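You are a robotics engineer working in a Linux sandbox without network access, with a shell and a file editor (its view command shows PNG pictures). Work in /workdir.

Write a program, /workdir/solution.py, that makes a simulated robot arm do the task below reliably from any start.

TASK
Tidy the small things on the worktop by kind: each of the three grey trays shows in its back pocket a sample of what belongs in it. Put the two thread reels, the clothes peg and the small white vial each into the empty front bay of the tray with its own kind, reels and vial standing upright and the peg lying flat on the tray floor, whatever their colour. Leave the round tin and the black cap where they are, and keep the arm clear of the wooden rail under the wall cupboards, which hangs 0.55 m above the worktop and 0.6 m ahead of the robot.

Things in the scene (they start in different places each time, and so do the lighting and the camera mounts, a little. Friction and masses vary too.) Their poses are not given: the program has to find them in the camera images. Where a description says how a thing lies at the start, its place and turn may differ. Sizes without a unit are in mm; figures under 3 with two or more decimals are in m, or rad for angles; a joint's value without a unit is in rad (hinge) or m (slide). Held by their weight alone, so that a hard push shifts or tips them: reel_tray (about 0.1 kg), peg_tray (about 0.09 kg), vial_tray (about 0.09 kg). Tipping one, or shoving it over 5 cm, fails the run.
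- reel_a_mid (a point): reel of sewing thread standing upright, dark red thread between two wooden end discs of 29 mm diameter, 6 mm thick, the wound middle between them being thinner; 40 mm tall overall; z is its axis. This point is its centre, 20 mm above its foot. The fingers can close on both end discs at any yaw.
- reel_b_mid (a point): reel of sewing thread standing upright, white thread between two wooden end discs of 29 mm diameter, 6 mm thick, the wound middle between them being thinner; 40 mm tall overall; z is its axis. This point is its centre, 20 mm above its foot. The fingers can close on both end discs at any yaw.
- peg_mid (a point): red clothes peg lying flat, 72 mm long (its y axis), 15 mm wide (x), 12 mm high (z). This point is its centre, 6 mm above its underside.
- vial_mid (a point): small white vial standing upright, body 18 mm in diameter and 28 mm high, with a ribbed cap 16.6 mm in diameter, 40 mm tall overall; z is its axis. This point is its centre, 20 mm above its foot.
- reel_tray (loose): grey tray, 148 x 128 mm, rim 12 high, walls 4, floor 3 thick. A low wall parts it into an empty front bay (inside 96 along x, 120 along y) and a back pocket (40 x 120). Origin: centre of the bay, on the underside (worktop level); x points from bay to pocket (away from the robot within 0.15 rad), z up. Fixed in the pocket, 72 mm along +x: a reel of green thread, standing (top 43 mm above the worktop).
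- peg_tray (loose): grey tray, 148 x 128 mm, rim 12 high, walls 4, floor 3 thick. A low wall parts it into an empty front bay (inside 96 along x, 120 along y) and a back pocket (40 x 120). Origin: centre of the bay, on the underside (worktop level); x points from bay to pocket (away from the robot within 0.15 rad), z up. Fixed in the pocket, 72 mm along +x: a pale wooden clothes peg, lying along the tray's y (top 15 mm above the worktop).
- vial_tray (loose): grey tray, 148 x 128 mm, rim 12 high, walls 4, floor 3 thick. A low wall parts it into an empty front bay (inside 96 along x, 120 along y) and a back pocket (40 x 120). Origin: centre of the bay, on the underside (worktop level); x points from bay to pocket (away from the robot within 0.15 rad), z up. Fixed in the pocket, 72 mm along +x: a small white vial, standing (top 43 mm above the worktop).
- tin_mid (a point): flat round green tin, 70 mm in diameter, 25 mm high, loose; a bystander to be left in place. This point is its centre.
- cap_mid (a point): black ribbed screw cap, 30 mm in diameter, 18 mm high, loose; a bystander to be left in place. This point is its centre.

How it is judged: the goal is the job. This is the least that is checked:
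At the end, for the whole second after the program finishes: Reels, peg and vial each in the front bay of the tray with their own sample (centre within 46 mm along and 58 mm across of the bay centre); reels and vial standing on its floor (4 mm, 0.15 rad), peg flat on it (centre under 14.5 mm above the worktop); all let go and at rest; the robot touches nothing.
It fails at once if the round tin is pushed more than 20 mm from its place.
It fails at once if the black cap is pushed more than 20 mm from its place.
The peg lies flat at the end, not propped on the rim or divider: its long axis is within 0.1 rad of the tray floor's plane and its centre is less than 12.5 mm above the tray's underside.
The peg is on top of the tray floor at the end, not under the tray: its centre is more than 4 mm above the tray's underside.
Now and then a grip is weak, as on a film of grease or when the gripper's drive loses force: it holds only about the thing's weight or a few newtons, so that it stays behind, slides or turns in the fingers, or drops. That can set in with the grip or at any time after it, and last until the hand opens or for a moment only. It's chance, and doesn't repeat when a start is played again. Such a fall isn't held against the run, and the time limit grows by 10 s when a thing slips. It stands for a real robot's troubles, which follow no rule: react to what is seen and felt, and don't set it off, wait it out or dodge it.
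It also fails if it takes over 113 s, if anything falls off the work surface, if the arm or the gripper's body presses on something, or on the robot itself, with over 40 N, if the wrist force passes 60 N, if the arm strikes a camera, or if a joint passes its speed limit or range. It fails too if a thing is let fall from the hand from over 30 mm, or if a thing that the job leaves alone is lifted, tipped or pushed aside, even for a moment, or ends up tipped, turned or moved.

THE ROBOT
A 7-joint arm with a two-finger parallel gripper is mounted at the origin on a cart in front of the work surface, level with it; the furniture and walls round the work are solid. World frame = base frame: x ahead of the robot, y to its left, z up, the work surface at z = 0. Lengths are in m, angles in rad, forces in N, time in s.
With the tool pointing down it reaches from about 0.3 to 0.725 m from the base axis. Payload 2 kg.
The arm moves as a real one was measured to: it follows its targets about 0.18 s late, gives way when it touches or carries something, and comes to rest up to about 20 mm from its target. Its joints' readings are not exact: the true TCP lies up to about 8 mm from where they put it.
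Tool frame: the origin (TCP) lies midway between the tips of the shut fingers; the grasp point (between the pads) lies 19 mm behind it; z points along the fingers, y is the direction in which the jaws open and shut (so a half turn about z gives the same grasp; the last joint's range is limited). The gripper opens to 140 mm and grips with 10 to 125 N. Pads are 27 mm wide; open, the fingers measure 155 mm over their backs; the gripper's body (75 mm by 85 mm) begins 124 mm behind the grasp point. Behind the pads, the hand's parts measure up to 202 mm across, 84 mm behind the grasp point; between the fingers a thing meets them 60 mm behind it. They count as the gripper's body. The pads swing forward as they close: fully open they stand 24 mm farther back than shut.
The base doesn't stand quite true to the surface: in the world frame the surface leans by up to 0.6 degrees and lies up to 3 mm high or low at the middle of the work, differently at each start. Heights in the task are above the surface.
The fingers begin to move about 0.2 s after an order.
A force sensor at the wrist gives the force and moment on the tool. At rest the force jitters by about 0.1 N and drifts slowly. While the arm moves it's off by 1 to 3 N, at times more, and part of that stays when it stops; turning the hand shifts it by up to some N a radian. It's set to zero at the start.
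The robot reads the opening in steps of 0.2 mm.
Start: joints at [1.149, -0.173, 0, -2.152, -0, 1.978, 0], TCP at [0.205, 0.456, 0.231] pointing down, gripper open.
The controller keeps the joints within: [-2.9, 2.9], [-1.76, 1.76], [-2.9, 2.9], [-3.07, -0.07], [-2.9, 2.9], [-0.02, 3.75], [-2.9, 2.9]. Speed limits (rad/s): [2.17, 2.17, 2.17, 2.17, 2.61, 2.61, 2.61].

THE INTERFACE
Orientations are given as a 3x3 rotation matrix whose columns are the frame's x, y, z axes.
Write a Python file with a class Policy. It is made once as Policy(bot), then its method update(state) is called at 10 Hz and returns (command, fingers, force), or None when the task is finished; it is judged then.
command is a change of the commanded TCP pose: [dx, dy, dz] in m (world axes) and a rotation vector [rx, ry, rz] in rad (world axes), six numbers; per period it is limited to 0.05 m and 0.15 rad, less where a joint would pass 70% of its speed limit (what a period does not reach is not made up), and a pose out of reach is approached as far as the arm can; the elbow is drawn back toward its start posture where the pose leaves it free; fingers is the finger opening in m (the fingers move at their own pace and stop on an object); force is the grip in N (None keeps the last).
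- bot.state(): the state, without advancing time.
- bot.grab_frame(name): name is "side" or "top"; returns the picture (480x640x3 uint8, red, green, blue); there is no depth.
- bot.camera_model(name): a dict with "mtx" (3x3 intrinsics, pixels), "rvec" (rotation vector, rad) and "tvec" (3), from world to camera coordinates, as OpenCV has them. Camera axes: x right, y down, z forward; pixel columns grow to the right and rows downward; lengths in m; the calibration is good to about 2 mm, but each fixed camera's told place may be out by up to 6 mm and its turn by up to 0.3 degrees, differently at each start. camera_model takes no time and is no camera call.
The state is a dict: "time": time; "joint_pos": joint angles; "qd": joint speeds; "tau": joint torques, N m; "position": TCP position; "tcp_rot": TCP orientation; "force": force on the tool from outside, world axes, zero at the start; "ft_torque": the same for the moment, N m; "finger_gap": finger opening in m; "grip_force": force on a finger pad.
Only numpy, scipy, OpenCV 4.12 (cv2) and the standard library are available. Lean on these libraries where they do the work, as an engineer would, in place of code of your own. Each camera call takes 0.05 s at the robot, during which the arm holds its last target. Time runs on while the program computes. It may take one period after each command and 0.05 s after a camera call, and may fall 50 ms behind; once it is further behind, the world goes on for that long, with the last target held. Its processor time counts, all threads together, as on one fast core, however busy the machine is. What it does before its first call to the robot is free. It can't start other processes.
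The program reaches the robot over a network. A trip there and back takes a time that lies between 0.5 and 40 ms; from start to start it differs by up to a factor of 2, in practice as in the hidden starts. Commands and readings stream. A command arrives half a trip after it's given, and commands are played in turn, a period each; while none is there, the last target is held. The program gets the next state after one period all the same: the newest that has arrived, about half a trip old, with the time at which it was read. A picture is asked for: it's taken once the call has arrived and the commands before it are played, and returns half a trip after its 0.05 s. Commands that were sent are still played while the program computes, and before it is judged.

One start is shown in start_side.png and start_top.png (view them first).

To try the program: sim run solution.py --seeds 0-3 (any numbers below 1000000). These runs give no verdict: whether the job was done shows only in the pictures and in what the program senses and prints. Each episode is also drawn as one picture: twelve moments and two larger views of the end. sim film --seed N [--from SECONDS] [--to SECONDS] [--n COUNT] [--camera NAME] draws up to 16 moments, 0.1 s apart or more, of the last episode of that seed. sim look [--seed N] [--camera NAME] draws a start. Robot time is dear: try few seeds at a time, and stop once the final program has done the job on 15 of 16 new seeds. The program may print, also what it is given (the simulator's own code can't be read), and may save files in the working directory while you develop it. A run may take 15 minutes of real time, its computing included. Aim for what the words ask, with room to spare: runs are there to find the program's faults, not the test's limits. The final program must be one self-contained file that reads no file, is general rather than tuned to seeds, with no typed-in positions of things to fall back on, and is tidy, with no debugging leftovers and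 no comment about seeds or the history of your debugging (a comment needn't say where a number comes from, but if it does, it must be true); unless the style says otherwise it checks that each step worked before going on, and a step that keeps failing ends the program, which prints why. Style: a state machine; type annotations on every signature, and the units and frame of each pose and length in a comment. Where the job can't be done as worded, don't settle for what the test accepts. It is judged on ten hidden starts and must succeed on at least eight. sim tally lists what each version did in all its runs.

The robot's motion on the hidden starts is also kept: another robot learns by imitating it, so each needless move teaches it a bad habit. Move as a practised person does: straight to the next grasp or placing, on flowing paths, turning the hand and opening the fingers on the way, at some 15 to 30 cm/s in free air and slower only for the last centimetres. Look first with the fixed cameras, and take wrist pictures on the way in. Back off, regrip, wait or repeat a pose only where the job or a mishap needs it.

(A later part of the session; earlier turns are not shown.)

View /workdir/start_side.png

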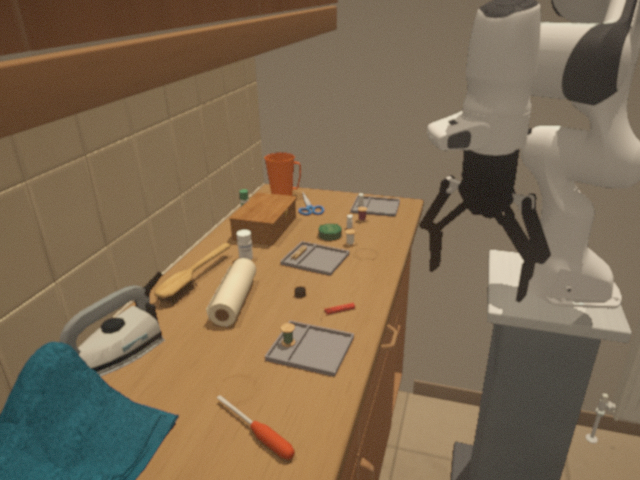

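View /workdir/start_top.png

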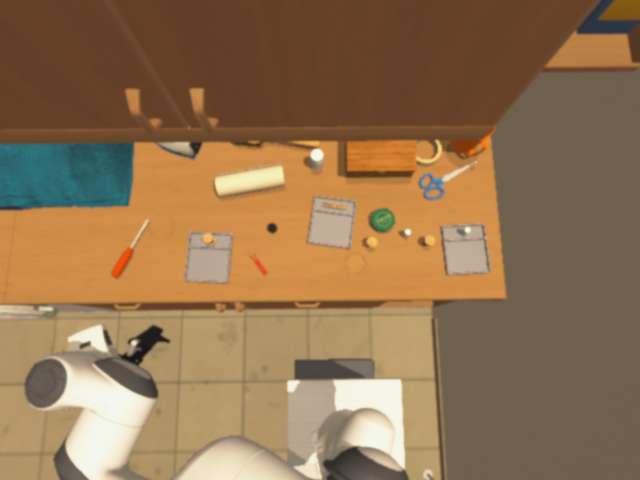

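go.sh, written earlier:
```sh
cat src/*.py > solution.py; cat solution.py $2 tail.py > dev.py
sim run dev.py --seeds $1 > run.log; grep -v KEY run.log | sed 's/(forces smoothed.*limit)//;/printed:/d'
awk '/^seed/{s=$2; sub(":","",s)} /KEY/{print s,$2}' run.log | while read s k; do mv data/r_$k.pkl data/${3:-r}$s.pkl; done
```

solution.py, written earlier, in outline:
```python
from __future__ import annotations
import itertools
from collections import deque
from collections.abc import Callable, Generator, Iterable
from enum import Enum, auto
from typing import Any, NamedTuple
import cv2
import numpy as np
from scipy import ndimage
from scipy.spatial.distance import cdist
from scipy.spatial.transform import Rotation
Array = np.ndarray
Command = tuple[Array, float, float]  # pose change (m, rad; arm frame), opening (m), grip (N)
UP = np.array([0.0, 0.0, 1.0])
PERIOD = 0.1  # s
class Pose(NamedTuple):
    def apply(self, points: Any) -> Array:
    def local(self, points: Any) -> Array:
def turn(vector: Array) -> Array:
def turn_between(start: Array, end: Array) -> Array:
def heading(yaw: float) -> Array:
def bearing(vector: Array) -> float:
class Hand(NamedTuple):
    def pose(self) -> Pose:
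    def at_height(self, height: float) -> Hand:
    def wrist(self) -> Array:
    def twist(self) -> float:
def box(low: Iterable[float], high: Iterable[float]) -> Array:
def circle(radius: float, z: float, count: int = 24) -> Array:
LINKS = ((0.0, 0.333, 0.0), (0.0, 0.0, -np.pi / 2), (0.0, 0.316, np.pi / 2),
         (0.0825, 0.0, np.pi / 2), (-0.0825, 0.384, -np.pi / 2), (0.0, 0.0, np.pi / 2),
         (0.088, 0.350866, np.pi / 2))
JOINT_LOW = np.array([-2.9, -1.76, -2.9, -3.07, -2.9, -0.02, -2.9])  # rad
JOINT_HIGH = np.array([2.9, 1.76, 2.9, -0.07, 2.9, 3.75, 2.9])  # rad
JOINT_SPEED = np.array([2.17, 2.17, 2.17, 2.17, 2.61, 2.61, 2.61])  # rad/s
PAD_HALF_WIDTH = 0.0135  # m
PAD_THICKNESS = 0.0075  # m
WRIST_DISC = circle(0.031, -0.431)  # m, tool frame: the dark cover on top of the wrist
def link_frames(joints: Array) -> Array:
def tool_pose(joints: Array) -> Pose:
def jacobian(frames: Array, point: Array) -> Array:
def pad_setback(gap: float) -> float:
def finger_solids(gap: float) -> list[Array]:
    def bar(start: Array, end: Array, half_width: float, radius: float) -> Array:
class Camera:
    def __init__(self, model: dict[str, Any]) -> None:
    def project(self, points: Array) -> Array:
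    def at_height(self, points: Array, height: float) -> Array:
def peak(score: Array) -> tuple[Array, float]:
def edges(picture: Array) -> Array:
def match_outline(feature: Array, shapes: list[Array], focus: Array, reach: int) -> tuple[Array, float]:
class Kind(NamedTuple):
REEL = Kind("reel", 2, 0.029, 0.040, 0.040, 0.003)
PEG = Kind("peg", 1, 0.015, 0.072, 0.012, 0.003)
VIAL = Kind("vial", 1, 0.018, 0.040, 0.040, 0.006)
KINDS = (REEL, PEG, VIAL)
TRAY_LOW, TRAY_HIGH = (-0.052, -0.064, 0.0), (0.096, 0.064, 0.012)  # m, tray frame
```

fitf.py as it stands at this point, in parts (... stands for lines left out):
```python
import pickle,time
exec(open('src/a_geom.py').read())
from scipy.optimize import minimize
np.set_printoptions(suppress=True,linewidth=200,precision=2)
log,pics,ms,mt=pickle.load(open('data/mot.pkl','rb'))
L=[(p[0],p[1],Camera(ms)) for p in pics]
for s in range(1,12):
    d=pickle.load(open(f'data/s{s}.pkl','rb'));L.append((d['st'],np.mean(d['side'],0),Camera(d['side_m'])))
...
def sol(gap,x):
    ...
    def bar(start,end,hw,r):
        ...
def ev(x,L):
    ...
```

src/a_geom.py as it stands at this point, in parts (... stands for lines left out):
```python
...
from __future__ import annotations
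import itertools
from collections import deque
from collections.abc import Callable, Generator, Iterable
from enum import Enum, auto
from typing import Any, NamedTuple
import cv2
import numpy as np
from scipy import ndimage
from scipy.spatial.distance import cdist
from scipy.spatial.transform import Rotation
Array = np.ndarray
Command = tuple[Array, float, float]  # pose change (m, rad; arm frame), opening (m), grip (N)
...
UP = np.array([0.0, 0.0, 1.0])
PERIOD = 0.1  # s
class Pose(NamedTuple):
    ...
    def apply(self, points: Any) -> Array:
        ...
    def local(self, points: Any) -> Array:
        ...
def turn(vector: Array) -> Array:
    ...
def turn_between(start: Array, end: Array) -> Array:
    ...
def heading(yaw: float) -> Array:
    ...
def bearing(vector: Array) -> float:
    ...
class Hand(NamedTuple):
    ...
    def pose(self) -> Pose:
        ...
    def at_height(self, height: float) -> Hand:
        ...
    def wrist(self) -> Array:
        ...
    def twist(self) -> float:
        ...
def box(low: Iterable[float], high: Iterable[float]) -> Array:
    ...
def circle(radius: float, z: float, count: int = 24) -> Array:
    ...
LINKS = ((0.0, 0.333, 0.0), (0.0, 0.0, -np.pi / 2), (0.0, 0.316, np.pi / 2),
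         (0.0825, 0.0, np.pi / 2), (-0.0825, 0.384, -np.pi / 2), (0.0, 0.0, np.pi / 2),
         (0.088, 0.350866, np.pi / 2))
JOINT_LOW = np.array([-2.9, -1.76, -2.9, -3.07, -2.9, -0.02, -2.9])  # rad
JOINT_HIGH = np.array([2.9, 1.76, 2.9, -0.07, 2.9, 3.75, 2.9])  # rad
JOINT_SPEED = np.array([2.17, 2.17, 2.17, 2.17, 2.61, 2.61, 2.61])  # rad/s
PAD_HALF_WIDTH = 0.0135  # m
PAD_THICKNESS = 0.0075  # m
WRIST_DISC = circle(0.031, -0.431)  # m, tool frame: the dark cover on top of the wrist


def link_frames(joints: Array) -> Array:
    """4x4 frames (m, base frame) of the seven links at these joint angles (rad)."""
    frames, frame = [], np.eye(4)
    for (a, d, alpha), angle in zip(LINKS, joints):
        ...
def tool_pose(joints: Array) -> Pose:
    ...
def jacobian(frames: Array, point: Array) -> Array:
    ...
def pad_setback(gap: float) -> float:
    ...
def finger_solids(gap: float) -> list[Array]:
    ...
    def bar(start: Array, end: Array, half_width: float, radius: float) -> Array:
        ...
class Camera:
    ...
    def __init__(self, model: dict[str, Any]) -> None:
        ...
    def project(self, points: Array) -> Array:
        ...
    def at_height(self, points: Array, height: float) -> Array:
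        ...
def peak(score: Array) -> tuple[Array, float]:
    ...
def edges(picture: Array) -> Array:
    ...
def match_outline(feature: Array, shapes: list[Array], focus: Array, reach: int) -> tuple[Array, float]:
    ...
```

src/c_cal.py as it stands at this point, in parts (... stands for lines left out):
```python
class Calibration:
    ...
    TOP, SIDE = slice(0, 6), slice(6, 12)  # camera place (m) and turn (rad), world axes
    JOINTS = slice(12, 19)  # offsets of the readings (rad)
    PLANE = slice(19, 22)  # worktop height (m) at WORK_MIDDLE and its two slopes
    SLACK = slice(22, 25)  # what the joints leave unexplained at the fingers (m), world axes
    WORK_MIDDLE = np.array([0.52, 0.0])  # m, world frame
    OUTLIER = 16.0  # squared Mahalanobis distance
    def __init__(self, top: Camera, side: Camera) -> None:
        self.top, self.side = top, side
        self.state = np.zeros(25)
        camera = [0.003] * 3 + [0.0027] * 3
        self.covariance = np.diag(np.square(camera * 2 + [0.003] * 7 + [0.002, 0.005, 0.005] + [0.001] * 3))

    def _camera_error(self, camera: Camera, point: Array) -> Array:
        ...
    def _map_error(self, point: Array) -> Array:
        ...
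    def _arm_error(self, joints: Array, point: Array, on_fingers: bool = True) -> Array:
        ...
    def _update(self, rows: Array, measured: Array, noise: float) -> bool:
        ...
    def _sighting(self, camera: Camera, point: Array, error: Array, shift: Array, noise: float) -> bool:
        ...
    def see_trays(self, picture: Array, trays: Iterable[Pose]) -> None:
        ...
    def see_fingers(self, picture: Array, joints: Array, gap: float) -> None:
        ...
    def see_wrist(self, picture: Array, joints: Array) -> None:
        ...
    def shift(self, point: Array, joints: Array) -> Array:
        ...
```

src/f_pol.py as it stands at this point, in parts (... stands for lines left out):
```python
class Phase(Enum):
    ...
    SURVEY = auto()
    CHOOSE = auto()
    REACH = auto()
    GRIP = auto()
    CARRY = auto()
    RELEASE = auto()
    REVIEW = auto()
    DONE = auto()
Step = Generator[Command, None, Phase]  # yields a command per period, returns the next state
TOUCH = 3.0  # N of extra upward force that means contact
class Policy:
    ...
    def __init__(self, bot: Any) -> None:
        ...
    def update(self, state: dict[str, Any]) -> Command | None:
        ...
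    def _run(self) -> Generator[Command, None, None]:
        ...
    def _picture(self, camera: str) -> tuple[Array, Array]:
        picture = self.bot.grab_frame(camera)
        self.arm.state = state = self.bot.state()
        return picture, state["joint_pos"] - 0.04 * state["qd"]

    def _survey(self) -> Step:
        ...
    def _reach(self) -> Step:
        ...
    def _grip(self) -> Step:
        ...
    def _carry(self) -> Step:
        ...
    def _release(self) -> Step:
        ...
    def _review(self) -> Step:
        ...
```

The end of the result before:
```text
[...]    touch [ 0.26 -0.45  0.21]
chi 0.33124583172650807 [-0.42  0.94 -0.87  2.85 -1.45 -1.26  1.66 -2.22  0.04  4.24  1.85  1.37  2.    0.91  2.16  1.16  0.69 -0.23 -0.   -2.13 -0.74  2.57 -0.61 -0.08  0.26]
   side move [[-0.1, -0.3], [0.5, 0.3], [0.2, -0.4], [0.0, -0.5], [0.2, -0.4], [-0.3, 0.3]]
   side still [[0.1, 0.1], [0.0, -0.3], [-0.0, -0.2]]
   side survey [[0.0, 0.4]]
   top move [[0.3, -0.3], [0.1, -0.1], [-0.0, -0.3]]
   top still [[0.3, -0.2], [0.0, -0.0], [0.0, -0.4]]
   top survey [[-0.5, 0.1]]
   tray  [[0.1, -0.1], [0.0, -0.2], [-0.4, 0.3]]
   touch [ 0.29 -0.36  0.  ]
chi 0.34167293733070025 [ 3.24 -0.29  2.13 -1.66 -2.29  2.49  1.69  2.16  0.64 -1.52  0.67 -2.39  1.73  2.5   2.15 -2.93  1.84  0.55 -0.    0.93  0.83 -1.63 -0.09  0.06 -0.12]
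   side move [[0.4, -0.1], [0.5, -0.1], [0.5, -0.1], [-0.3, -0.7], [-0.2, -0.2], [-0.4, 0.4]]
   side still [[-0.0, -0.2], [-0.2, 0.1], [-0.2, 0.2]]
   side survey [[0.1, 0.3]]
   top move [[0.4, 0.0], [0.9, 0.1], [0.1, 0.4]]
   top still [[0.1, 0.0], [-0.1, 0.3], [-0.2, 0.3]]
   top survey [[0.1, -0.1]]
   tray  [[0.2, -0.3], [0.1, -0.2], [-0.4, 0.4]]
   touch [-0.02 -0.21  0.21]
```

```bash
cd /workdir; python3 - <<'E'
import re
def sub(f,a,b):
    s=open(f).read();assert a in s,a;open(f,'w').write(s.replace(a,b))
sub('src/a_geom.py','WRIST_DISC = circle(0.031, -0.431)  # m, tool frame: the dark cover on top of the wrist','''# Rim (m) of the dark cover on top of the wrist, in the tool frame with the last joint at zero.
WRIST_DISC = circle(0.0326, 0.0) @ turn(np.array([0.0, -0.16, 0.0])).T + [0.005, 0.004, -0.4185]''')
sub('src/c_cal.py','''        self.state = np.zeros(25)
''','''        self.state = np.zeros(25)
        self.state[self.SLACK] = -0.003 * UP  # the hand hangs a little lower than the joints say
''')
sub('src/f_pol.py','0.04 * state','0.05 * state')
E
bash go.sh 0-3
```

```text
seed 0: ran (31.57 s, 0.15 s of it while the program computed)
  peaks : {'wrist_N': 11.7, 'joint_speed': 0.55}
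    3.2 grip reel err [ 3.9  0.1 -2.2] shift [-1.6 -3.6  5.7] yaw 1.0 lean 0.0 open 61 gap 25.9 gf 24 F [ 0.4 -0.4 -0.9] CARRY
    6.9   set err [ 3.5 -1.4 -1.8] gap 25.7 F [-1.5  1.1  3.7] RELEASE
    11.8 grip peg err [2.2 2.7 0. ] shift [-2.1 -3.5  4.2] yaw -1.1 lean -0.0 open 37 gap 13.3 gf 26 F [ 1.4 -5.2 -0.1] CARRY
    14.7   set err [ 1.3 -1.2 -3.1] gap 14.9 F [ 1.5 -5.   0.3] RELEASE
    18.3 grip reel err [ 0.1 -0.5  1.6] shift [-2.1 -3.7  3.3] yaw -1.0 lean -0.0 open 61 gap 25.6 gf 24 F [ 1.2 -5.3  1.1] CARRY
    20.8   set err [ 2.9 -2.3  2.3] gap 25.6 F [-0.9 -5.1  5.6] RELEASE
    24.1 grip vial err [ 0.6 -1.4  1.7] shift [-2.4 -3.3  4.1] yaw -1.3 lean -0.0 open 50 gap 16.5 gf 25 F [ 0.8 -5.5 -0.6] CARRY
    28.1   set err [5.5 0.2 2.6] gap 16.5 F [ 0.9 -5.9  3.7] RELEASE
    30.2 review [('reel', '', [0.0, -25.0]), ('reel', '', [-0.0, 25.0]), ('vial', '', [-8.0, -0.0]), ('peg', '', [0.0, 0.0])] DONE
    Done: every thing was seen resting in its bay.
seed 1: ran (29.35 s, 0.23 s of it while the program computed)
  peaks : {'wrist_N': 10.81, 'joint_speed': 0.44}
    3.8 grip reel err [ 4.   2.8 -3.7] shift [ 7.8 -8.3  4.8] yaw 1.0 lean 0.0 open 61 gap 25.7 gf 24 F [-0.1  0.4 -0.8] CARRY
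    6.4   set err [-2.   0.7 -4.2] gap 25.7 F [-3.8  1.8 16.5] RELEASE
    9.9 grip reel err [ 0.5 -1.2  1.9] shift [ 6.3 -8.   3.5] yaw 1.3 lean 0.0 open 61 gap 25.9 gf 24 F [0.1 0.1 1.4] CARRY
    12.1   set err [3.5 0.3 1.4] gap 25.9 F [-0.1  0.4  4.5] RELEASE
    16.9 grip peg err [1.5 0.4 2.5] shift [ 6.1 -9.   3.9] yaw -1.3 lean -0.0 open 47 gap 13.0 gf 26 F [-2.9  2.2  0.4] CARRY
    19.1   set err [0.8 0.8 2.9] gap 13.0 F [-7.3  7.9 25.7] RELEASE
    22.5 grip vial err [-0.1  0.1  2. ] shift [ 5.8 -9.3  4.3] yaw -1.3 lean -0.0 open 50 gap 16.5 gf 26 F [-3.3  2.1  0.1] CARRY
    26.0   set err [1.1 0.2 1.2] gap 16.5 F [-3.7  1.8  5.1] RELEASE
    27.9 review [('reel', '', [-0.0, 25.0]), ('reel', '', [0.0, -25.0]), ('vial', '', [0.0, 0.0]), ('peg', '', [-8.0, -0.0])] DONE
    Done: every thing was seen resting in its bay.
seed 2: ran (29.38 s, 0.17 s of it while the program computed)
  peaks : {'wrist_N': 10.27, 'joint_speed': 0.38}
    4.5 grip reel err [ 6.   0.9 -2.2] shift [-2.1 -4.4  1.9] yaw 1.0 lean 0.0 open 61 gap 25.9 gf 24 F [-0.   0.   0.4] CARRY
    7.8   set err [ 1.6  0.  -2.2] gap 25.9 F [-1.5 -2.4  6.5] RELEASE
    11.2 grip peg err [0.7 1.2 2.7] shift [-1.2 -4.3  3.3] yaw 0.9 lean 0.0 open 47 gap 13.2 gf 25 F [ 0.2 -0.2  0.3] CARRY
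    13.9   set err [-2.3 -0.9  1.1] gap 13.2 F [-1.8 -0.9  5.3] RELEASE
    16.6 grip vial err [ 2.9 -1.7 -2.8] shift [-2.4 -3.7  0.8] yaw 1.0 lean 0.0 open 50 gap 16.6 gf 27 F [-0.2  0.2 -0.3] CARRY
    19.1   set err [ 2.1 -2.2 -2.8] gap 16.6 F [-1.7  0.1  6. ] RELEASE
    22.5 grip reel err [ 0.2 -0.1  1.3] shift [-3.  -1.8  1.4] yaw 0.8 lean 0.0 open 61 gap 25.6 gf 24 F [-0.2 -0.6  0.7] CARRY
    26.0   set err [2.4 0.7 1.7] gap 25.6 F [-0.4 -1.   3.4] RELEASE
    28.0 review [('reel', '', [0.0, 25.0]), ('reel', '', [-0.0, -25.0]), ('vial', '', [0.0, 0.0]), ('peg', '', [0.0, 0.0])] DONE
    Done: every thing was seen resting in its bay.
seed 3: ran (28.47 s, 0.16 s of it while the program computed)
  peaks : {'wrist_N': 12.49, 'joint_speed': 0.51}
    3.8 grip reel err [ 2.5  0.8 -1. ] shift [3.3 2.5 0.6] yaw 1.0 lean 0.0 open 61 gap 25.6 gf 24 F [ 0.3 -0.1 -0.5] CARRY
    6.0   set err [ 0.  -0.9 -0.6] gap 25.6 F [-4.8  0.9 13.4] RELEASE
    9.7 grip peg err [ 1.5 -0.2  0.7] shift [1.6 2.2 0.7] yaw 0.2 lean -0.0 open 47 gap 13.2 gf 26 F [-0.2 -0.7 -0.6] CARRY
    12.1   set err [1.1 0.8 0.5] gap 13.2 F [-0.8  1.5  6.4] RELEASE
    15.4 grip reel err [ 1.  -0.3  2.3] shift [0.7 2.8 0.7] yaw 0.8 lean 0.0 open 61 gap 25.7 gf 24 F [-0.2  0.1  1.4] CARRY
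    18.1   set err [-1.3 -0.1  2. ] gap 25.7 F [-1.6 -0.3  3.7] RELEASE
    21.5 grip vial err [-0.   0.2 -0.5] shift [1.  2.8 0.4] yaw 1.3 lean 0.0 open 50 gap 16.5 gf 27 F [-0.1  0.  -0.8] CARRY
    25.1   set err [4.1 1.2 2.2] gap 16.5 F [-0.7 -0.7  5. ] RELEASE
    27.1 review [('reel', '', [-0.0, 25.0]), ('reel', '', [0.0, -25.0]), ('vial', '', [-8.0, 0.0]), ('peg', '', [0.0, 0.0])] DONE
    Done: every thing was seen resting in its bay.
seed 0 drawn, picture: /workdir/pics/film_42_0.png
seed 1 drawn, picture: /workdir/pics/film_42_1.png
seed 2 drawn, picture: /workdir/pics/film_42_2.png
seed 3 drawn, picture: /workdir/pics/film_42_3.png
4 run
```

View /workdir/pics/film_42_0.png

```bash
cd /workdir; cat > tr.py <<'E'
import pickle,sys
from solution import *
np.set_printoptions(suppress=True,linewidth=200,precision=1)
L=pickle.load(open('data/%s.pkl'%sys.argv[1],'rb'))
for st,ph,h,sh,sf,op,tg in L['ticks']:
    if float(sys.argv[2])<=st['time']<=float(sys.argv[3]):
        print('%.2f %-7s'%(st['time'],ph),h[0]*1e3,(st['position']-sh)*1e3,'sf',sf[:3]*1e3,'rot',(turn_between(Hand(*h).pose().rot,st['tcp_rot'])*1e3).round(),'F',st['force'],'%.0f %.1f %.1f'%(op*1e3,st['finger_gap']*1e3,st['grip_force']))
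E
python3 tr.py r0 1.5 15.5
cat > ends.py <<'E'
import pickle,sys
from solution import *
o=[]
for n in sys.argv[1:]:
    L=pickle.load(open('data/%s.pkl'%n,'rb'));top,side=Camera(L['top_m']),Camera(L['side_m'])
    T=PlanView(L['pics'][0][1],top,L['pics'][0][2]['joint_pos']).trays();r=[]
    for t in T.values():
        c=t.apply([.02,0,.015]);w=int(.2*514/np.linalg.norm(c-side.centre))
        r.append(cv2.resize(cv2.getRectSubPix(L['pics'][-1][1],(w,w*2//3),tuple(side.project(c))),(255,170),interpolation=cv2.INTER_CUBIC))
    for i in(0,-2):r.append(cv2.resize(cv2.remap(L['pics'][i][1],top.project(CELLS).astype('f4'),None,2)[189::-1,::-1],(555,170)))
    im=np.hstack(r);cv2.putText(im,n,(3,15),0,.6,(255,255,255),2);o.append(im)
cv2.imwrite('o.png',np.vstack(o)[...,::-1])
E
python3 ends.py r0 r1 r2 r3
```

View /workdir/o.png

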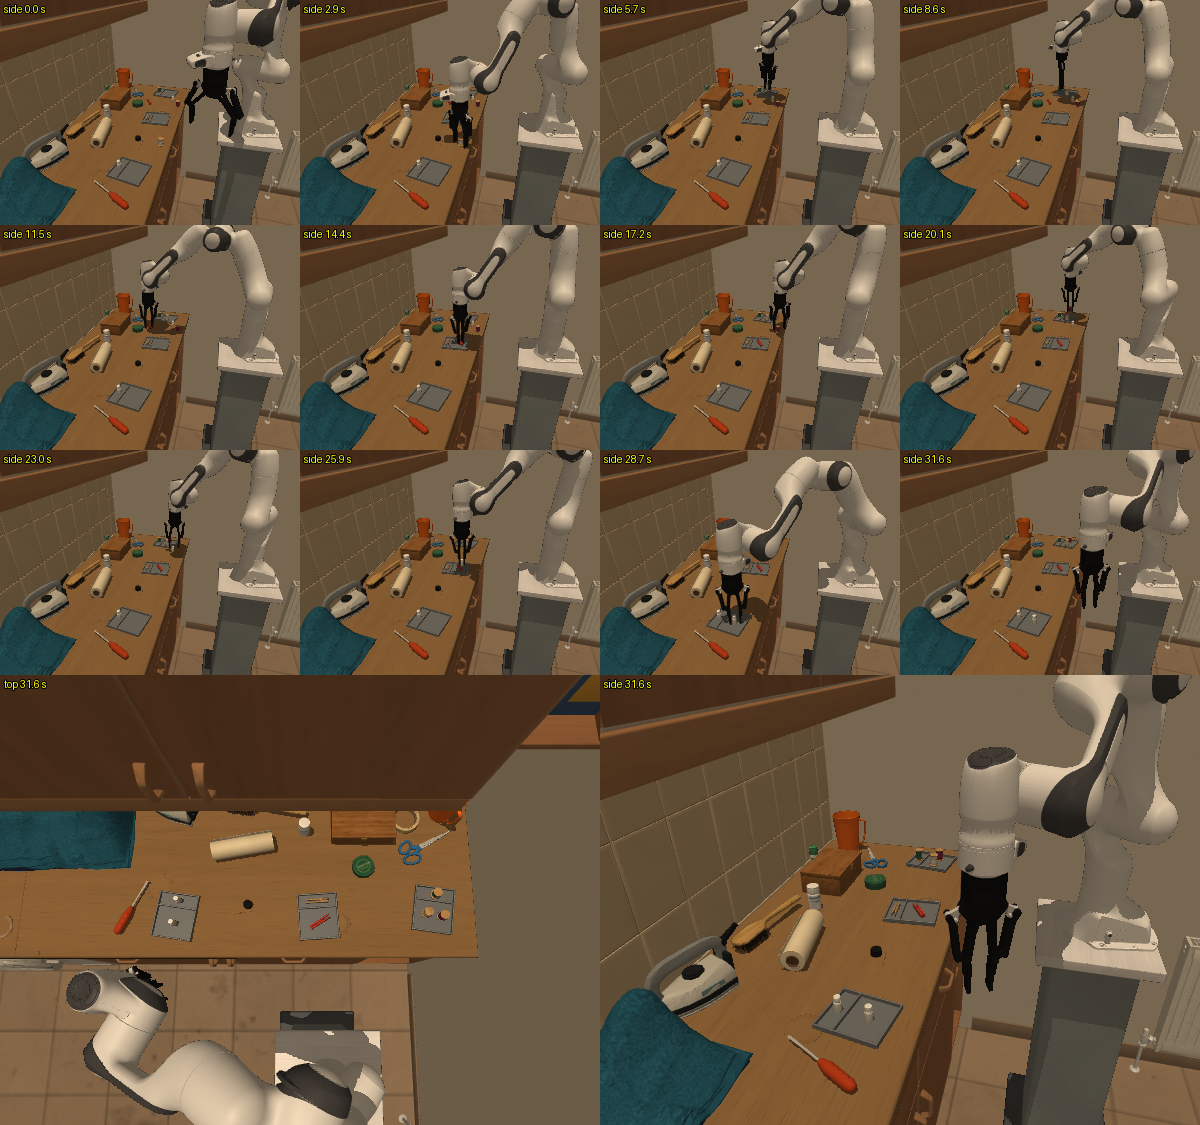

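```text
1.55 reach   [409.7 279.7  75.6] [353.4 321.   91.8] sf [-1.4 -1.6 -0.5] rot [ 6.  2. 20.] F [ 0.   1.1 -0. ] 61 61.1 0.0
1.65 reach   [419.  271.7  75. ] [372.3 304.   83.6] sf [-2.2 -2.6 -0.6] rot [ 4. -1. 18.] F [0.8 1.  0.5] 61 61.1 0.0
1.75 reach   [422.7 268.5  73.5] [389.3 287.7  78.2] sf [-3.4 -3.9 -0.8] rot [ 1. -3. 14.] F [ 0.7  0.5 -1.3] 61 61.1 0.0
1.91 reach   [423.2 268.1  67.5] [410.5 270.1  75.4] sf [-4.3 -5.3 -0.8] rot [-5. -6.  6.] F [ 1.7 -1.5 -0.3] 61 61.1 0.0
2.01 reach   [423.2 268.1  55.9] [417.8 267.   75.5] sf [-4.5 -6.1 -0.5] rot [-6. -8.  5.] F [ 1.  -0.4  0.1] 61 61.1 0.0
2.16 reach   [423.2 268.1  40.4] [422.4 266.5  72.8] sf [-4.5 -6.5 -0. ] rot [ -9. -10.   6.] F [-0.1  0.3 -0.2] 61 61.1 0.0
2.26 reach   [423.2 268.1  24.5] [423.5 267.8  67.8] sf [-4.5 -6.4  0.3] rot [ -7. -10.   7.] F [0.2 0.2 1.1] 61 61.1 0.0
2.36 reach   [423.2 268.1  12.1] [424.8 269.9  58.7] sf [-4.1 -5.7  0.5] rot [-4. -9.  6.] F [-0.2  0.5  0.3] 61 61.1 0.0
2.46 reach   [423.2 268.1   5.1] [425.6 271.2  44.7] sf [-3.5 -4.9  0.7] rot [-2. -8.  5.] F [ 0.2  0.4 -0.1] 61 61.1 0.0
2.56 reach   [423.2 268.1   3. ] [425.4 270.6  28.2] sf [-3.  -4.5  0.9] rot [-3. -4.  5.] F [0.3 0.2 0.3] 61 61.1 0.0
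2.66 reach   [423.2 268.1   3. ] [424.8 269.   13.7] sf [-2.8 -4.6  1. ] rot [-7.  0.  4.] F [ 0.3  0.1 -1. ] 61 61.1 0.0
2.76 grip    [423.2 268.1   3. ] [424.4 267.6   4.1] sf [-2.6 -4.9  0.6] rot [-11.   4.   3.] F [ 0.8  0.8 -1.9] 0 61.1 0.0
2.86 grip    [423.2 268.1   3. ] [424.6 267.2   0.3] sf [-2.3 -5.1 -0.4] rot [-11.   5.   2.] F [ 0.  -0.2 -0.6] 0 61.1 0.0
3.01 grip    [423.2 268.1   3. ] [425.6 268.    0.3] sf [-1.6 -5.1 -1. ] rot [-8.  3.  1.] F [ 0.2 -0.2  0.1] 0 51.0 0.0
3.11 grip    [423.2 268.1   3. ] [426.6 268.4   0.5] sf [-0.8 -4.9 -1.5] rot [-6.  1.  0.] F [1.3 0.9 5.6] 0 26.4 16.0
3.21 carry   [423.2 268.1   4.4] [427.1 268.3   0.8] sf [ 0.1 -4.9 -1.9] rot [-4.  1. -1.] F [ 0.4 -0.4 -0.9] 0 25.9 24.3
3.31 carry   [423.2 268.1  12.8] [426.7 268.7   0.7] sf [ 0.8 -4.8 -2.4] rot [-3.  1. -0.] F [ 0.6 -0.5  0. ] 0 25.9 24.4
3.41 carry   [423.2 268.1  29.7] [426.4 269.3   0.8] sf [ 1.3 -4.4 -3. ] rot [-2.  2.  0.] F [-0.2 -0.4 -0.7] 0 25.9 24.3
3.51 carry   [423.3 267.   50.2] [426.7 270.7   2.6] sf [ 2.1 -3.7 -3.5] rot [ 1. -0.  1.] F [ 0.2  0.3 -2. ] 0 25.9 24.3
3.61 carry   [424.3 260.4  66.5] [428.6 273.2   9.3] sf [ 3.4 -2.3 -3.7] rot [ 9. -7.  0.] F [ 0.3  0.6 -3.3] 0 25.9 24.3
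3.71 carry   [426.5 245.1  74. ] [427.5 274.5  22.7] sf [ 4.1 -0.9 -3.8] rot [16. -5. -4.] F [ 0.1 -0.6 -1.6] 0 25.9 24.3
3.81 carry   [429.9 221.3  75. ] [425.8 273.1  41.4] sf [ 4.2  0.  -3.8] rot [ 22.  -2. -10.] F [ 0.6  0.5 -1.2] 0 25.9 24.3
3.91 carry   [434.  192.5  75. ] [426.7 266.3  60.5] sf [ 4.7  0.4 -3.7] rot [ 24.  -3. -17.] F [0.7 1.7 0. ] 0 25.9 24.3
4.01 carry   [438.3 162.8  75. ] [430.4 251.6  73.5] sf [ 6.   0.9 -3. ] rot [ 23.  -7. -21.] F [-0.1  3.   1.1] 0 25.9 24.3
4.11 carry   [442.6 133.1  75. ] [435.2 226.9  77.8] sf [ 7.5  1.2 -2.3] rot [ 19.  -9. -23.] F [0.9 0.9 1.3] 0 25.9 24.3
4.21 carry   [446.9 103.4  75. ] [439.3 195.1  76.5] sf [ 8.5  1.4 -2.4] rot [ 11.  -6. -25.] F [1.6 0.  0.6] 0 25.9 24.3
4.31 carry   [451.1  73.7  75. ] [442.1 161.3  73.7] sf [ 8.9  1.5 -3.2] rot [  3.   1. -26.] F [ 0.4  0.2 -1.3] 0 25.9 24.3
4.41 carry   [455.4  44.   75. ] [444.4 128.7  71.9] sf [ 8.9  1.5 -4.2] rot [ -1.   6. -26.] F [-1.   1.4 -0.4] 0 25.9 24.3
4.51 carry   [459.7  14.3  75. ] [447.1  98.   71.8] sf [ 8.6  1.5 -5. ] rot [ -3.   7. -25.] F [ 0.7  0.1 -1.4] 0 25.9 24.3
4.61 carry   [463.9 -15.4  75. ] [450.4  68.3  72.9] sf [ 8.2  1.4 -5.4] rot [ -2.   6. -23.] F [ 0.4  0.7 -0.3] 0 25.9 24.3
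4.71 carry   [468.2 -45.1  75. ] [454.   38.9  74.5] sf [ 7.7  1.3 -5.3] rot [  0.   3. -21.] F [ 0.1 -1.   0.6] 0 25.9 24.3
4.81 carry   [472.5 -74.8  75. ] [455.7   9.6  75. ] sf [ 6.4  1.2 -5.4] rot [  3.   2. -19.] F [-0.1 -1.1 -0.8] 0 25.9 24.3
4.91 carry   [ 476.7 -104.5   75. ] [456.8 -19.2  76.1] sf [ 4.3  0.9 -5.1] rot [  6.  -0. -17.] F [ 1.1 -0.4 -0.4] 0 25.9 24.3
5.01 carry   [ 481.  -134.2   75. ] [459.4 -48.3  78.5] sf [ 2.3  0.5 -4.1] rot [  7.  -7. -14.] F [ 0.9 -0.7 -0.3] 0 25.9 24.3
5.11 carry   [ 485.3 -163.9   75. ] [463.7 -78.3  80.8] sf [ 0.4  0.2 -2.6] rot [  1. -14. -10.] F [-1.9 -0.1 -1.6] 0 25.9 24.3
5.21 carry   [ 489.5 -193.6   75. ] [ 469.2 -108.3   82.1] sf [-1.  -0.2 -1.1] rot [ -5. -18.  -8.] F [ 0.2 -1.4 -1. ] 0 25.9 24.3
5.31 carry   [ 493.8 -223.3   75. ] [ 474.9 -136.9   81.9] sf [-2.1 -0.4  0.2] rot [ -7. -19.  -9.] F [ 0.5 -1.1 -1.7] 0 25.9 24.3
5.41 carry   [ 498.1 -252.9   75. ] [ 480.3 -165.2   80.7] sf [-2.9 -0.6  1.1] rot [ -7. -15. -10.] F [-1.1  1.5 -1.9] 0 25.9 24.3
5.51 carry   [ 502.  -280.5   75. ] [ 485.7 -194.    79.2] sf [-3.5 -0.7  1.6] rot [ -7. -10. -11.] F [-0.8 -0.9  0.3] 0 25.9 24.3
5.61 carry   [ 505.  -301.3   75. ] [ 490.8 -223.4   77.7] sf [-4.  -0.7  1.9] rot [ -8.  -5. -11.] F [ 0.2  1.  -0. ] 0 25.9 24.3
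5.71 carry   [ 506.7 -313.2   74.9] [ 495.  -253.3   76.6] sf [-4.7 -0.8  2.1] rot [ -9.  -0. -10.] F [ 1.  -1.8  0.7] 0 25.9 24.3
5.81 carry   [ 507.3 -317.2   72.9] [ 498.2 -281.4   75.7] sf [-5.6 -0.9  2.1] rot [-12.   5.  -8.] F [ 0.8 -1.1  0.2] 0 25.9 24.3
5.91 carry   [ 507.3 -317.5   66. ] [ 501.  -303.    74.3] sf [-6.6 -1.1  1.8] rot [-13.   9.  -5.] F [ 0.4 -2.1  0.2] 0 25.9 24.3
6.01 carry   [ 507.3 -317.5   53.8] [ 503.7 -315.7   72.1] sf [-7.2 -1.5  1.4] rot [-13.  12.  -2.] F [ 0.  -0.5  0.3] 0 25.9 24.3
6.11 carry   [ 507.3 -317.5   38.4] [ 506.5 -319.9   68.1] sf [-7.1 -2.4  1.3] rot [-10.  13.  -0.] F [ 0.1 -0.5  0.2] 0 25.9 24.3
6.21 carry   [ 507.3 -317.5   23.8] [ 507.  -317.3   61.2] sf [-7.1 -2.   1.2] rot [-1. 18.  2.] F [-0.4 -0.9  0.6] 0 25.9 24.3
6.31 carry   [ 507.3 -317.5   13.5] [ 506.8 -313.1   51.3] sf [-7.3 -0.4  1.3] rot [ 9. 24.  4.] F [-1.4 -0.1  0. ] 0 25.9 24.3
6.41 carry   [ 507.3 -317.5    8.8] [ 508.6 -312.1   38.7] sf [-6.8  0.9  1.4] rot [11. 24.  6.] F [-0.1  0.3 -0. ] 0 25.9 24.3
6.51 carry   [ 507.3 -317.5    8. ] [ 509.5 -313.2   24.5] sf [-6.1  1.5  1.5] rot [10. 22.  6.] F [-1.8 -0.4 -1. ] 0 25.9 24.3
6.61 carry   [ 507.3 -317.5    6. ] [ 508.8 -315.3   12.3] sf [-5.9  1.8  1.2] rot [ 7. 21.  5.] F [-0.4  0.  -1.4] 0 25.9 24.3
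6.71 carry   [ 507.3 -317.5    4. ] [ 508. -317.    5.] sf [-5.9  1.8  0.1] rot [ 6. 19.  3.] F [ 0.4  0.3 -1. ] 0 25.9 24.3
6.81 carry   [ 507.3 -317.5    2. ] [ 509.4 -318.     4.4] sf [-5.2  1.5 -0.5] rot [ 7. 12.  1.] F [ 0.2 -0.5 -0.6] 0 25.7 24.5
6.91 release [ 507.3 -317.5    4.2] [ 510.8 -318.9    4.2] sf [-4.3  1.1 -0.5] rot [ 7.  6. -1.] F [-1.5  1.1  3.7] 45 25.7 24.8
7.01 release [ 507.3 -317.5    4.2] [ 512.2 -319.4    4.2] sf [-3.1  0.6 -0.2] rot [ 8.  0. -3.] F [-1.2  0.2  4.3] 45 25.7 24.9
7.11 release [ 507.3 -317.5    4.2] [ 512.8 -319.5    4.3] sf [-1.8  0.2  0.1] rot [ 9. -4. -4.] F [-1.2  0.3  2.9] 45 25.7 24.8
7.21 reach   [ 507.3 -317.5    5.6] [ 512.5 -318.4    2.7] sf [-0.8  0.2 -0.4] rot [11. -7. -5.] F [-2.9  0.9  6.5] 45 44.4 4.3
7.31 reach   [ 507.3 -317.5   14. ] [ 512.  -317.8    2.8] sf [ 0.   0.3 -0.8] rot [12. -9. -3.] F [-0.1 -0.2  2. ] 45 45.1 1.4
7.41 reach   [ 507.3 -317.5   30.9] [ 511.7 -317.8    2.8] sf [ 0.9  0.2 -1.3] rot [ 10. -10.   1.] F [ 0.  -0.3  0.4] 45 45.1 0.3
7.51 reach   [ 507.6 -317.2   51.2] [ 511.2 -317.7    3.9] sf [ 1.5  0.2 -1.7] rot [ 7. -9. 13.] F [-0.3  0.6 -1.3] 45 45.1 0.0
7.61 reach   [ 508.8 -315.4   67. ] [ 512.6 -319.4    9.8] sf [ 2.8 -0.4 -2. ] rot [ -1. -12.  47.] F [ 0.   0.1 -2.1] 37 45.1 0.0
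7.71 reach   [ 511.6 -311.4   74.1] [ 513.4 -320.    22.9] sf [ 4.1 -1.  -2.2] rot [ -7. -14. 110.] F [-0.3  0.9 -1.4] 37 45.1 0.0
7.81 reach   [ 516.  -305.1   75. ] [ 513.  -318.2   41.4] sf [ 5.  -0.9 -2.5] rot [ -7. -15. 194.] F [ 0.6  0.6 -0.7] 37 45.1 0.0
7.91 reach   [ 521.3 -297.5   75. ] [ 513.2 -314.6   59.9] sf [ 5.7 -0.3 -3.2] rot [ -6. -19. 273.] F [-0.4  1.6  2.2] 37 37.1 0.0
8.01 reach   [ 526.8 -289.7   75. ] [ 514.4 -309.8   72.2] sf [ 5.7 -0.4 -3.1] rot [ -4. -22. 325.] F [-0.6 -0.8  1.1] 37 37.1 0.0
8.11 reach   [ 532.2 -282.    75. ] [ 516.6 -303.8   76.7] sf [ 5.4 -0.5 -2.2] rot [ -2. -22. 352.] F [ 0.  -0.6  1.7] 37 37.1 0.0
8.21 reach   [ 537.6 -274.2   75. ] [ 519.5 -296.1   76.4] sf [ 4.7 -0.1 -2. ] rot [ -1. -18. 363.] F [-1.2  0.3  0.8] 37 37.1 0.0
8.31 reach   [ 543.1 -266.4   75. ] [ 523.6 -286.5   75.9] sf [ 3.6  0.6 -1.9] rot [  0. -14. 368.] F [ 0.6 -1.  -0.1] 37 37.1 0.0
8.41 reach   [ 548.5 -258.6   75. ] [ 528.8 -276.7   75.6] sf [ 2.5  1.5 -1.8] rot [  1. -11. 371.] F [ 1.  -0.9  0.4] 37 37.1 0.0
8.51 reach   [ 554.  -250.9   75. ] [ 534.9 -268.    75.5] sf [ 1.6  2.4 -1.6] rot [  0.  -9. 373.] F [ 1.2  1.2 -0.2] 37 37.1 0.0
8.61 reach   [ 559.4 -243.1   75. ] [ 541.2 -260.4   75.5] sf [ 0.9  3.2 -1.5] rot [ -0.  -7. 373.] F [ 1.7 -2.5 -1.4] 37 37.1 0.0
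8.71 reach   [ 564.8 -235.3   75. ] [ 547.6 -253.5   75.5] sf [ 0.5  3.7 -1.4] rot [ -1.  -5. 374.] F [ 2.1 -2.8  1.2] 37 37.1 0.0
8.81 reach   [ 570.3 -227.5   75. ] [ 553.8 -246.9   75.2] sf [ 0.3  4.  -1.3] rot [ -1.  -4. 374.] F [ 2.6 -1.7 -0.9] 37 37.1 0.0
8.91 reach   [ 575.7 -219.7   75. ] [ 559.8 -240.    75. ] sf [ 0.2  4.1 -1.3] rot [ -2.  -2. 374.] F [ 2.1 -3.3  0.2] 37 37.1 0.0
9.01 reach   [ 581.1 -212.    75. ] [ 565.7 -232.8   74.7] sf [ 0.1  4.2 -1.4] rot [ -2.  -1. 375.] F [ 2.4 -2.8  1. ] 37 37.1 0.0
9.11 reach   [ 586.6 -204.2   75. ] [ 571.4 -225.3   74.6] sf [ 0.1  4.3 -1.5] rot [ -3.   1. 375.] F [ 1.3 -3.4 -0.2] 37 37.1 0.0
9.21 reach   [ 592.  -196.4   75. ] [ 576.9 -217.7   74.5] sf [ 0.1  4.3 -1.6] rot [ -3.   2. 376.] F [ 1.2 -4.8 -1.4] 37 37.1 0.0
9.31 reach   [ 597.1 -189.1   75. ] [ 582.2 -210.    74.5] sf [ 0.1  4.4 -1.6] rot [ -4.   3. 370.] F [ 2.  -4.7 -0.9] 37 37.1 0.0
9.41 reach   [ 601.2 -183.3   75. ] [ 587.5 -202.4   74.7] sf [-0.   4.5 -1.7] rot [ -5.   4. 338.] F [ 1.3 -4.3  1.5] 37 37.1 0.0
9.51 reach   [ 603.5 -179.9   75. ] [ 592.5 -195.1   74.8] sf [-0.1  4.5 -1.7] rot [ -6.   5. 272.] F [ 1.3 -4.1 -0.5] 37 37.1 0.0
9.61 reach   [ 604.4 -178.7   73.2] [ 597.4 -189.3   74.6] sf [-0.2  4.5 -1.7] rot [ -7.   6. 186.] F [ 3.5 -5.1  1.5] 37 37.1 0.0
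9.76 reach   [ 604.5 -178.6   66.7] [ 602.6 -183.    74.3] sf [-0.2  4.4 -1.8] rot [-9.  6. 81.] F [ 2.2 -4.6  0. ] 37 37.1 0.0
9.86 reach   [ 604.5 -178.6   54.6] [ 604.1 -181.9   73.7] sf [-0.2  3.9 -1.8] rot [-10.   6.  46.] F [ 1.2 -4.8  0.2] 37 37.1 0.0
10.01 reach   [ 604.5 -178.6   38.9] [ 602.9 -181.8   70.3] sf [-0.9  3.  -1.6] rot [-9. 12. 21.] F [ 0.8 -4.9 -0.4] 37 37.1 0.0
10.11 reach   [ 604.5 -178.6   23.2] [ 601.  -181.6   65.6] sf [-2.   2.4 -1.3] rot [-8. 19. 14.] F [ 1.6 -5.   0.8] 37 37.1 0.0
10.21 reach   [ 604.5 -178.6   11.2] [ 599.8 -182.    56.9] sf [-3.1  1.7 -1.1] rot [-9. 25. 10.] F [ 0.4 -4.5  0.5] 37 37.1 0.0
10.31 reach   [ 604.5 -178.6    4.8] [ 600.8 -182.5   43.3] sf [-3.7  0.8 -0.9] rot [-11.  25.   7.] F [ 1.4 -5.9  0.5] 37 37.1 0.0
10.41 reach   [ 604.5 -178.6    3. ] [ 601.5 -182.3   26.8] sf [-4.1  0.1 -0.8] rot [-11.  23.   6.] F [ 0.4 -4.4  0. ] 37 37.1 0.0
10.51 reach   [ 604.5 -178.6    3. ] [ 601.7 -181.8   12.3] sf [-4.7 -0.6 -0.8] rot [-10.  22.   4.] F [ 1.5 -5.6 -0.6] 37 37.1 0.0
10.61 reach   [ 604.5 -178.6    3. ] [ 601.9 -181.4    3.2] sf [-5.3 -1.1 -1.4] rot [-8. 20.  3.] F [ 1.5 -5.7 -1.3] 37 37.1 0.0
10.71 reach   [ 604.5 -178.6    3. ] [ 602.6 -181.1    0.7] sf [-5.6 -1.6 -2.1] rot [-5. 17.  2.] F [ 1.7 -5.2  0.5] 37 37.1 0.0
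10.81 reach   [ 604.5 -178.6    3. ] [ 604.6 -181.3    1.1] sf [-5.2 -2.2 -2.4] rot [-4. 11.  1.] F [ 1.  -5.5  0.2] 37 37.1 0.0
10.91 reach   [ 604.5 -178.6    3. ] [ 606.2 -180.8    1.2] sf [-4.6 -2.7 -2.7] rot [-2.  7.  0.] F [ 1.9 -5.2  0. ] 37 37.1 0.0
11.01 reach   [ 604.5 -178.6    3. ] [ 607.3 -180.1    1.1] sf [-3.9 -2.9 -3.2] rot [-0.  4. -1.] F [ 1.4 -5.  -0.4] 37 37.1 0.0
11.11 reach   [ 604.5 -178.6    3. ] [ 607.9 -179.3    1. ] sf [-3.1 -2.9 -3.6] rot [ 2.  2. -1.] F [ 1.1 -5.3 -0.4] 37 37.1 0.0
11.21 reach   [ 604.5 -178.6    3. ] [ 608.3 -178.7    0.8] sf [-2.3 -2.9 -4.1] rot [ 4.  0. -2.] F [ 1.1 -4.8 -0.7] 37 37.1 0.0
11.31 grip    [ 604.5 -178.6    3. ] [ 608.2 -178.1    0.6] sf [-1.5 -2.7 -4.6] rot [ 5. -1. -3.] F [ 0.9 -5.3 -0.6] 0 37.1 0.0
11.41 grip    [ 604.5 -178.6    3. ] [ 607.8 -177.5    0.5] sf [-0.9 -2.4 -5.1] rot [ 7. -1. -4.] F [ 1.3 -5.6 -0.7] 0 37.1 0.0
11.56 grip    [ 604.5 -178.6    3. ] [ 607.  -176.7    1.2] sf [-0.4 -1.9 -5.4] rot [10. -3. -5.] F [ 1.  -5.2 -0.2] 0 27.0 0.0
11.66 grip    [ 604.5 -178.6    3. ] [ 607.  -176.4    2.3] sf [ 0.2 -1.4 -5.3] rot [11. -4. -5.] F [ 1.5 -5.3  0.3] 0 13.3 26.5
11.76 carry   [ 604.5 -178.6    4.4] [ 606.7 -175.9    3. ] sf [ 0.6 -0.8 -5.2] rot [12. -5. -6.] F [ 1.4 -5.2 -0.1] 0 13.3 26.5
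11.86 carry   [ 604.5 -178.6   12.8] [ 606.1 -175.5    3. ] sf [ 0.8 -0.1 -5.2] rot [13. -4. -6.] F [ 1.4 -5.  -0.1] 0 13.3 26.5
11.96 carry   [ 604.5 -178.6   29.7] [ 605.6 -175.7    3.1] sf [ 1.   0.5 -5.4] rot [12. -4. -5.] F [ 2.  -5.1 -1. ] 0 14.8 2.3
12.06 carry   [ 603.9 -177.6   50.2] [ 606.2 -176.7    5. ] sf [ 1.4  0.7 -5.8] rot [ 8. -5. -5.] F [ 1.4 -4.5 -1.9] 0 14.8 1.8
12.16 carry   [ 600.5 -171.8   66.5] [ 609.1 -178.4   12. ] sf [ 2.8  0.5 -6. ] rot [  2. -14.  -5.] F [ 1.9 -4.9 -2.3] 0 14.8 1.8
12.26 carry   [ 592.6 -158.6   74. ] [ 610.2 -178.8   25.6] sf [ 4.2  0.3 -6.1] rot [ -2. -19.  -8.] F [ 1.4 -3.8 -1.4] 0 14.8 1.8
12.36 carry   [ 580.3 -137.9   75. ] [ 608.9 -176.6   44.7] sf [ 5.1  0.6 -6.2] rot [ -2. -19. -13.] F [ 2.2 -4.6 -1.4] 0 14.8 1.8
12.46 carry   [ 565.4 -112.9   75. ] [ 606.7 -170.4   63.7] sf [ 6.5  0.8 -5.6] rot [  0. -20. -19.] F [ 1.  -5.4  1.8] 0 14.8 1.8
12.56 carry   [550.  -87.1  75. ] [ 600.7 -158.    75.5] sf [ 8.1  1.4 -4.3] rot [  3. -20. -24.] F [ 2.2 -4.9  1.4] 0 14.8 1.8
12.66 carry   [534.7 -61.3  75. ] [ 587.9 -137.9   78.4] sf [ 9.1  1.9 -3.5] rot [  7. -11. -27.] F [ 2.2 -7.1  1.1] 0 14.8 1.8
12.76 carry   [519.4 -35.5  75. ] [ 569.2 -111.2   76.3] sf [ 9.6  2.2 -3.6] rot [ 11.  10. -27.] F [ 0.7 -5.6  0.3] 0 14.8 1.8
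12.86 carry   [504.8 -11.1  75. ] [550.7 -82.5  73.5] sf [10.   2.4 -4.3] rot [ 12.  25. -24.] F [ 0.8 -5.3 -1.2] 0 14.8 1.8
12.96 carry   [493.5   8.   75. ] [533.6 -54.3  71.8] sf [10.5  2.7 -5.1] rot [ 10.  29. -20.] F [ 2.  -5.3  0.7] 0 14.8 1.8
13.06 carry   [486.7  19.4  75. ] [517.  -27.5  71.6] sf [10.8  3.  -5.8] rot [  7.  28. -14.] F [ 1.6 -4.2  0.1] 0 14.8 1.8
13.16 carry   [484.1  23.7  73.5] [501.1  -3.8  72.7] sf [10.8  3.  -6.1] rot [ 4. 24. -7.] F [ 1.9 -3.9  0.3] 0 14.8 1.8
13.26 carry   [483.8  24.1  67.3] [487.4  13.9  74.5] sf [10.   2.8 -6. ] rot [ 1. 18. -2.] F [ 0.6 -2.9 -0.4] 0 14.8 1.8
13.36 carry   [483.8  24.1  55.7] [478.   23.8  76.1] sf [ 8.2  2.9 -4.9] rot [-2. 11.  1.] F [ 1.2 -3.6 -0.1] 0 14.8 1.8
13.46 carry   [483.8  24.1  40.6] [473.6  26.4  75.5] sf [ 5.2  4.2 -3.9] rot [-3.  3.  0.] F [ 0.5 -3.6  1.1] 0 14.8 1.8
13.56 carry   [483.8  24.1  25.6] [472.8  26.1  70.6] sf [ 3.   4.5 -3.8] rot [-4. -6. -1.] F [ 1.  -4.7  0.4] 0 14.8 1.8
13.66 carry   [483.8  24.1  14.6] [472.9  25.9  61.4] sf [ 1.2  4.6 -3.8] rot [ -4. -12.  -1.] F [ 1.1 -5.2  0.6] 0 14.8 1.8
13.76 carry   [483.8  24.1   9.2] [473.6  25.5  48.1] sf [-0.5  4.7 -3.7] rot [ -4. -14.  -0.] F [ 1.4 -5.   0.2] 0 14.8 1.8
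13.86 carry   [483.8  24.1   8. ] [474.3  24.9  33.2] sf [-2.2  4.9 -3.5] rot [ -3. -10.  -1.] F [ 0.8 -4.7 -0.3] 0 14.8 1.8
13.96 carry   [483.8  24.1   6. ] [473.9  24.3  19.8] sf [-4.3  4.8 -3.3] rot [-2. -4. -2.] F [-0.4 -5.2  0.3] 0 14.8 1.8
14.06 carry   [483.8  24.1   4. ] [473.7  23.7  11.4] sf [-6.4  4.6 -3.3] rot [-1.  3. -3.] F [ 1.1 -4.  -0.8] 0 14.8 1.8
14.16 carry   [483.8  24.1   2. ] [475.6  23.5   8.3] sf [-7.7  4.5 -3.3] rot [-1.  5. -4.] F [ 1.4 -4.4 -0.6] 0 14.8 1.8
14.26 carry   [483.8  24.1   0. ] [478.6  23.3   7.6] sf [-8.3  4.3 -2.8] rot [-0.  3. -4.] F [ 1.4 -5.1 -0.6] 0 14.8 1.8
14.36 carry   [483.8  24.1  -2. ] [481.2  23.3   7.2] sf [-8.5  4.1 -1.9] rot [-0. -0. -4.] F [ 1.5 -5.1 -0.3] 0 14.8 1.8
14.46 carry   [483.8  24.1  -4. ] [482.7  23.2   6. ] sf [-8.5  3.9 -1. ] rot [-0. -2. -4.] F [ 1.7 -5.3 -0.2] 0 14.8 1.8
14.56 carry   [483.8  24.1  -6. ] [483.2  23.    3.7] sf [-8.6  3.7 -0.3] rot [-0. -2. -4.] F [ 1.5 -5.3  0.2] 0 14.8 1.8
14.66 release [483.8  24.1   2.9] [485.1  22.9   2.9] sf [-8.1  3.4  0.7] rot [-0. -6. -4.] F [ 1.5 -5.   0.3] 31 14.9 0.5
14.76 release [483.8  24.1   2.9] [486.8  22.9   2.8] sf [-7.2  3.2  2.4] rot [-0. -9. -3.] F [ 1.5 -5.   3.1] 31 14.9 2.0
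14.86 release [483.8  24.1   2.9] [487.2  23.    2.9] sf [-6.5  2.9  3.2] rot [-0. -9. -3.] F [ 1.4 -5.2  0.2] 31 14.9 0.4
14.96 reach   [483.8  24.1   4.3] [486.9  23.3   2.5] sf [-5.9  2.8  3. ] rot [-0. -8. -2.] F [ 1.4 -4.8  0.1] 31 30.8 0.0
15.06 reach   [483.8  24.1  12.6] [486.9  23.4   2.4] sf [-5.3  2.7  2.6] rot [-1. -8. -2.] F [ 1.2 -5.   1.7] 31 30.9 0.9
15.16 reach   [483.8  24.1  29.6] [486.9  23.4   2.4] sf [-4.6  2.5  2.3] rot [-1. -8. -2.] F [ 0.9 -5.2  1.6] 31 30.9 1.0
15.26 reach   [483.4  23.1  50.1] [487.5  23.6   2.7] sf [-3.8  2.5  1.8] rot [-1. -9. -1.] F [ 1.  -5.1 -0.9] 31 30.9 0.0
15.36 reach   [481.1  16.9  66.4] [488.4  23.9   6.3] sf [-2.9  2.5  1.4] rot [-1. -7.  2.] F [ 1.6 -5.4 -2.3] 61 30.9 0.0
15.46 reach   [475.6   2.4  74. ] [489.1  23.5  17.7] sf [-1.8  2.3  1.1] rot [-3. -1.  7.] F [ 2.1 -3.5 -0.8] 61 30.9 0.0
```

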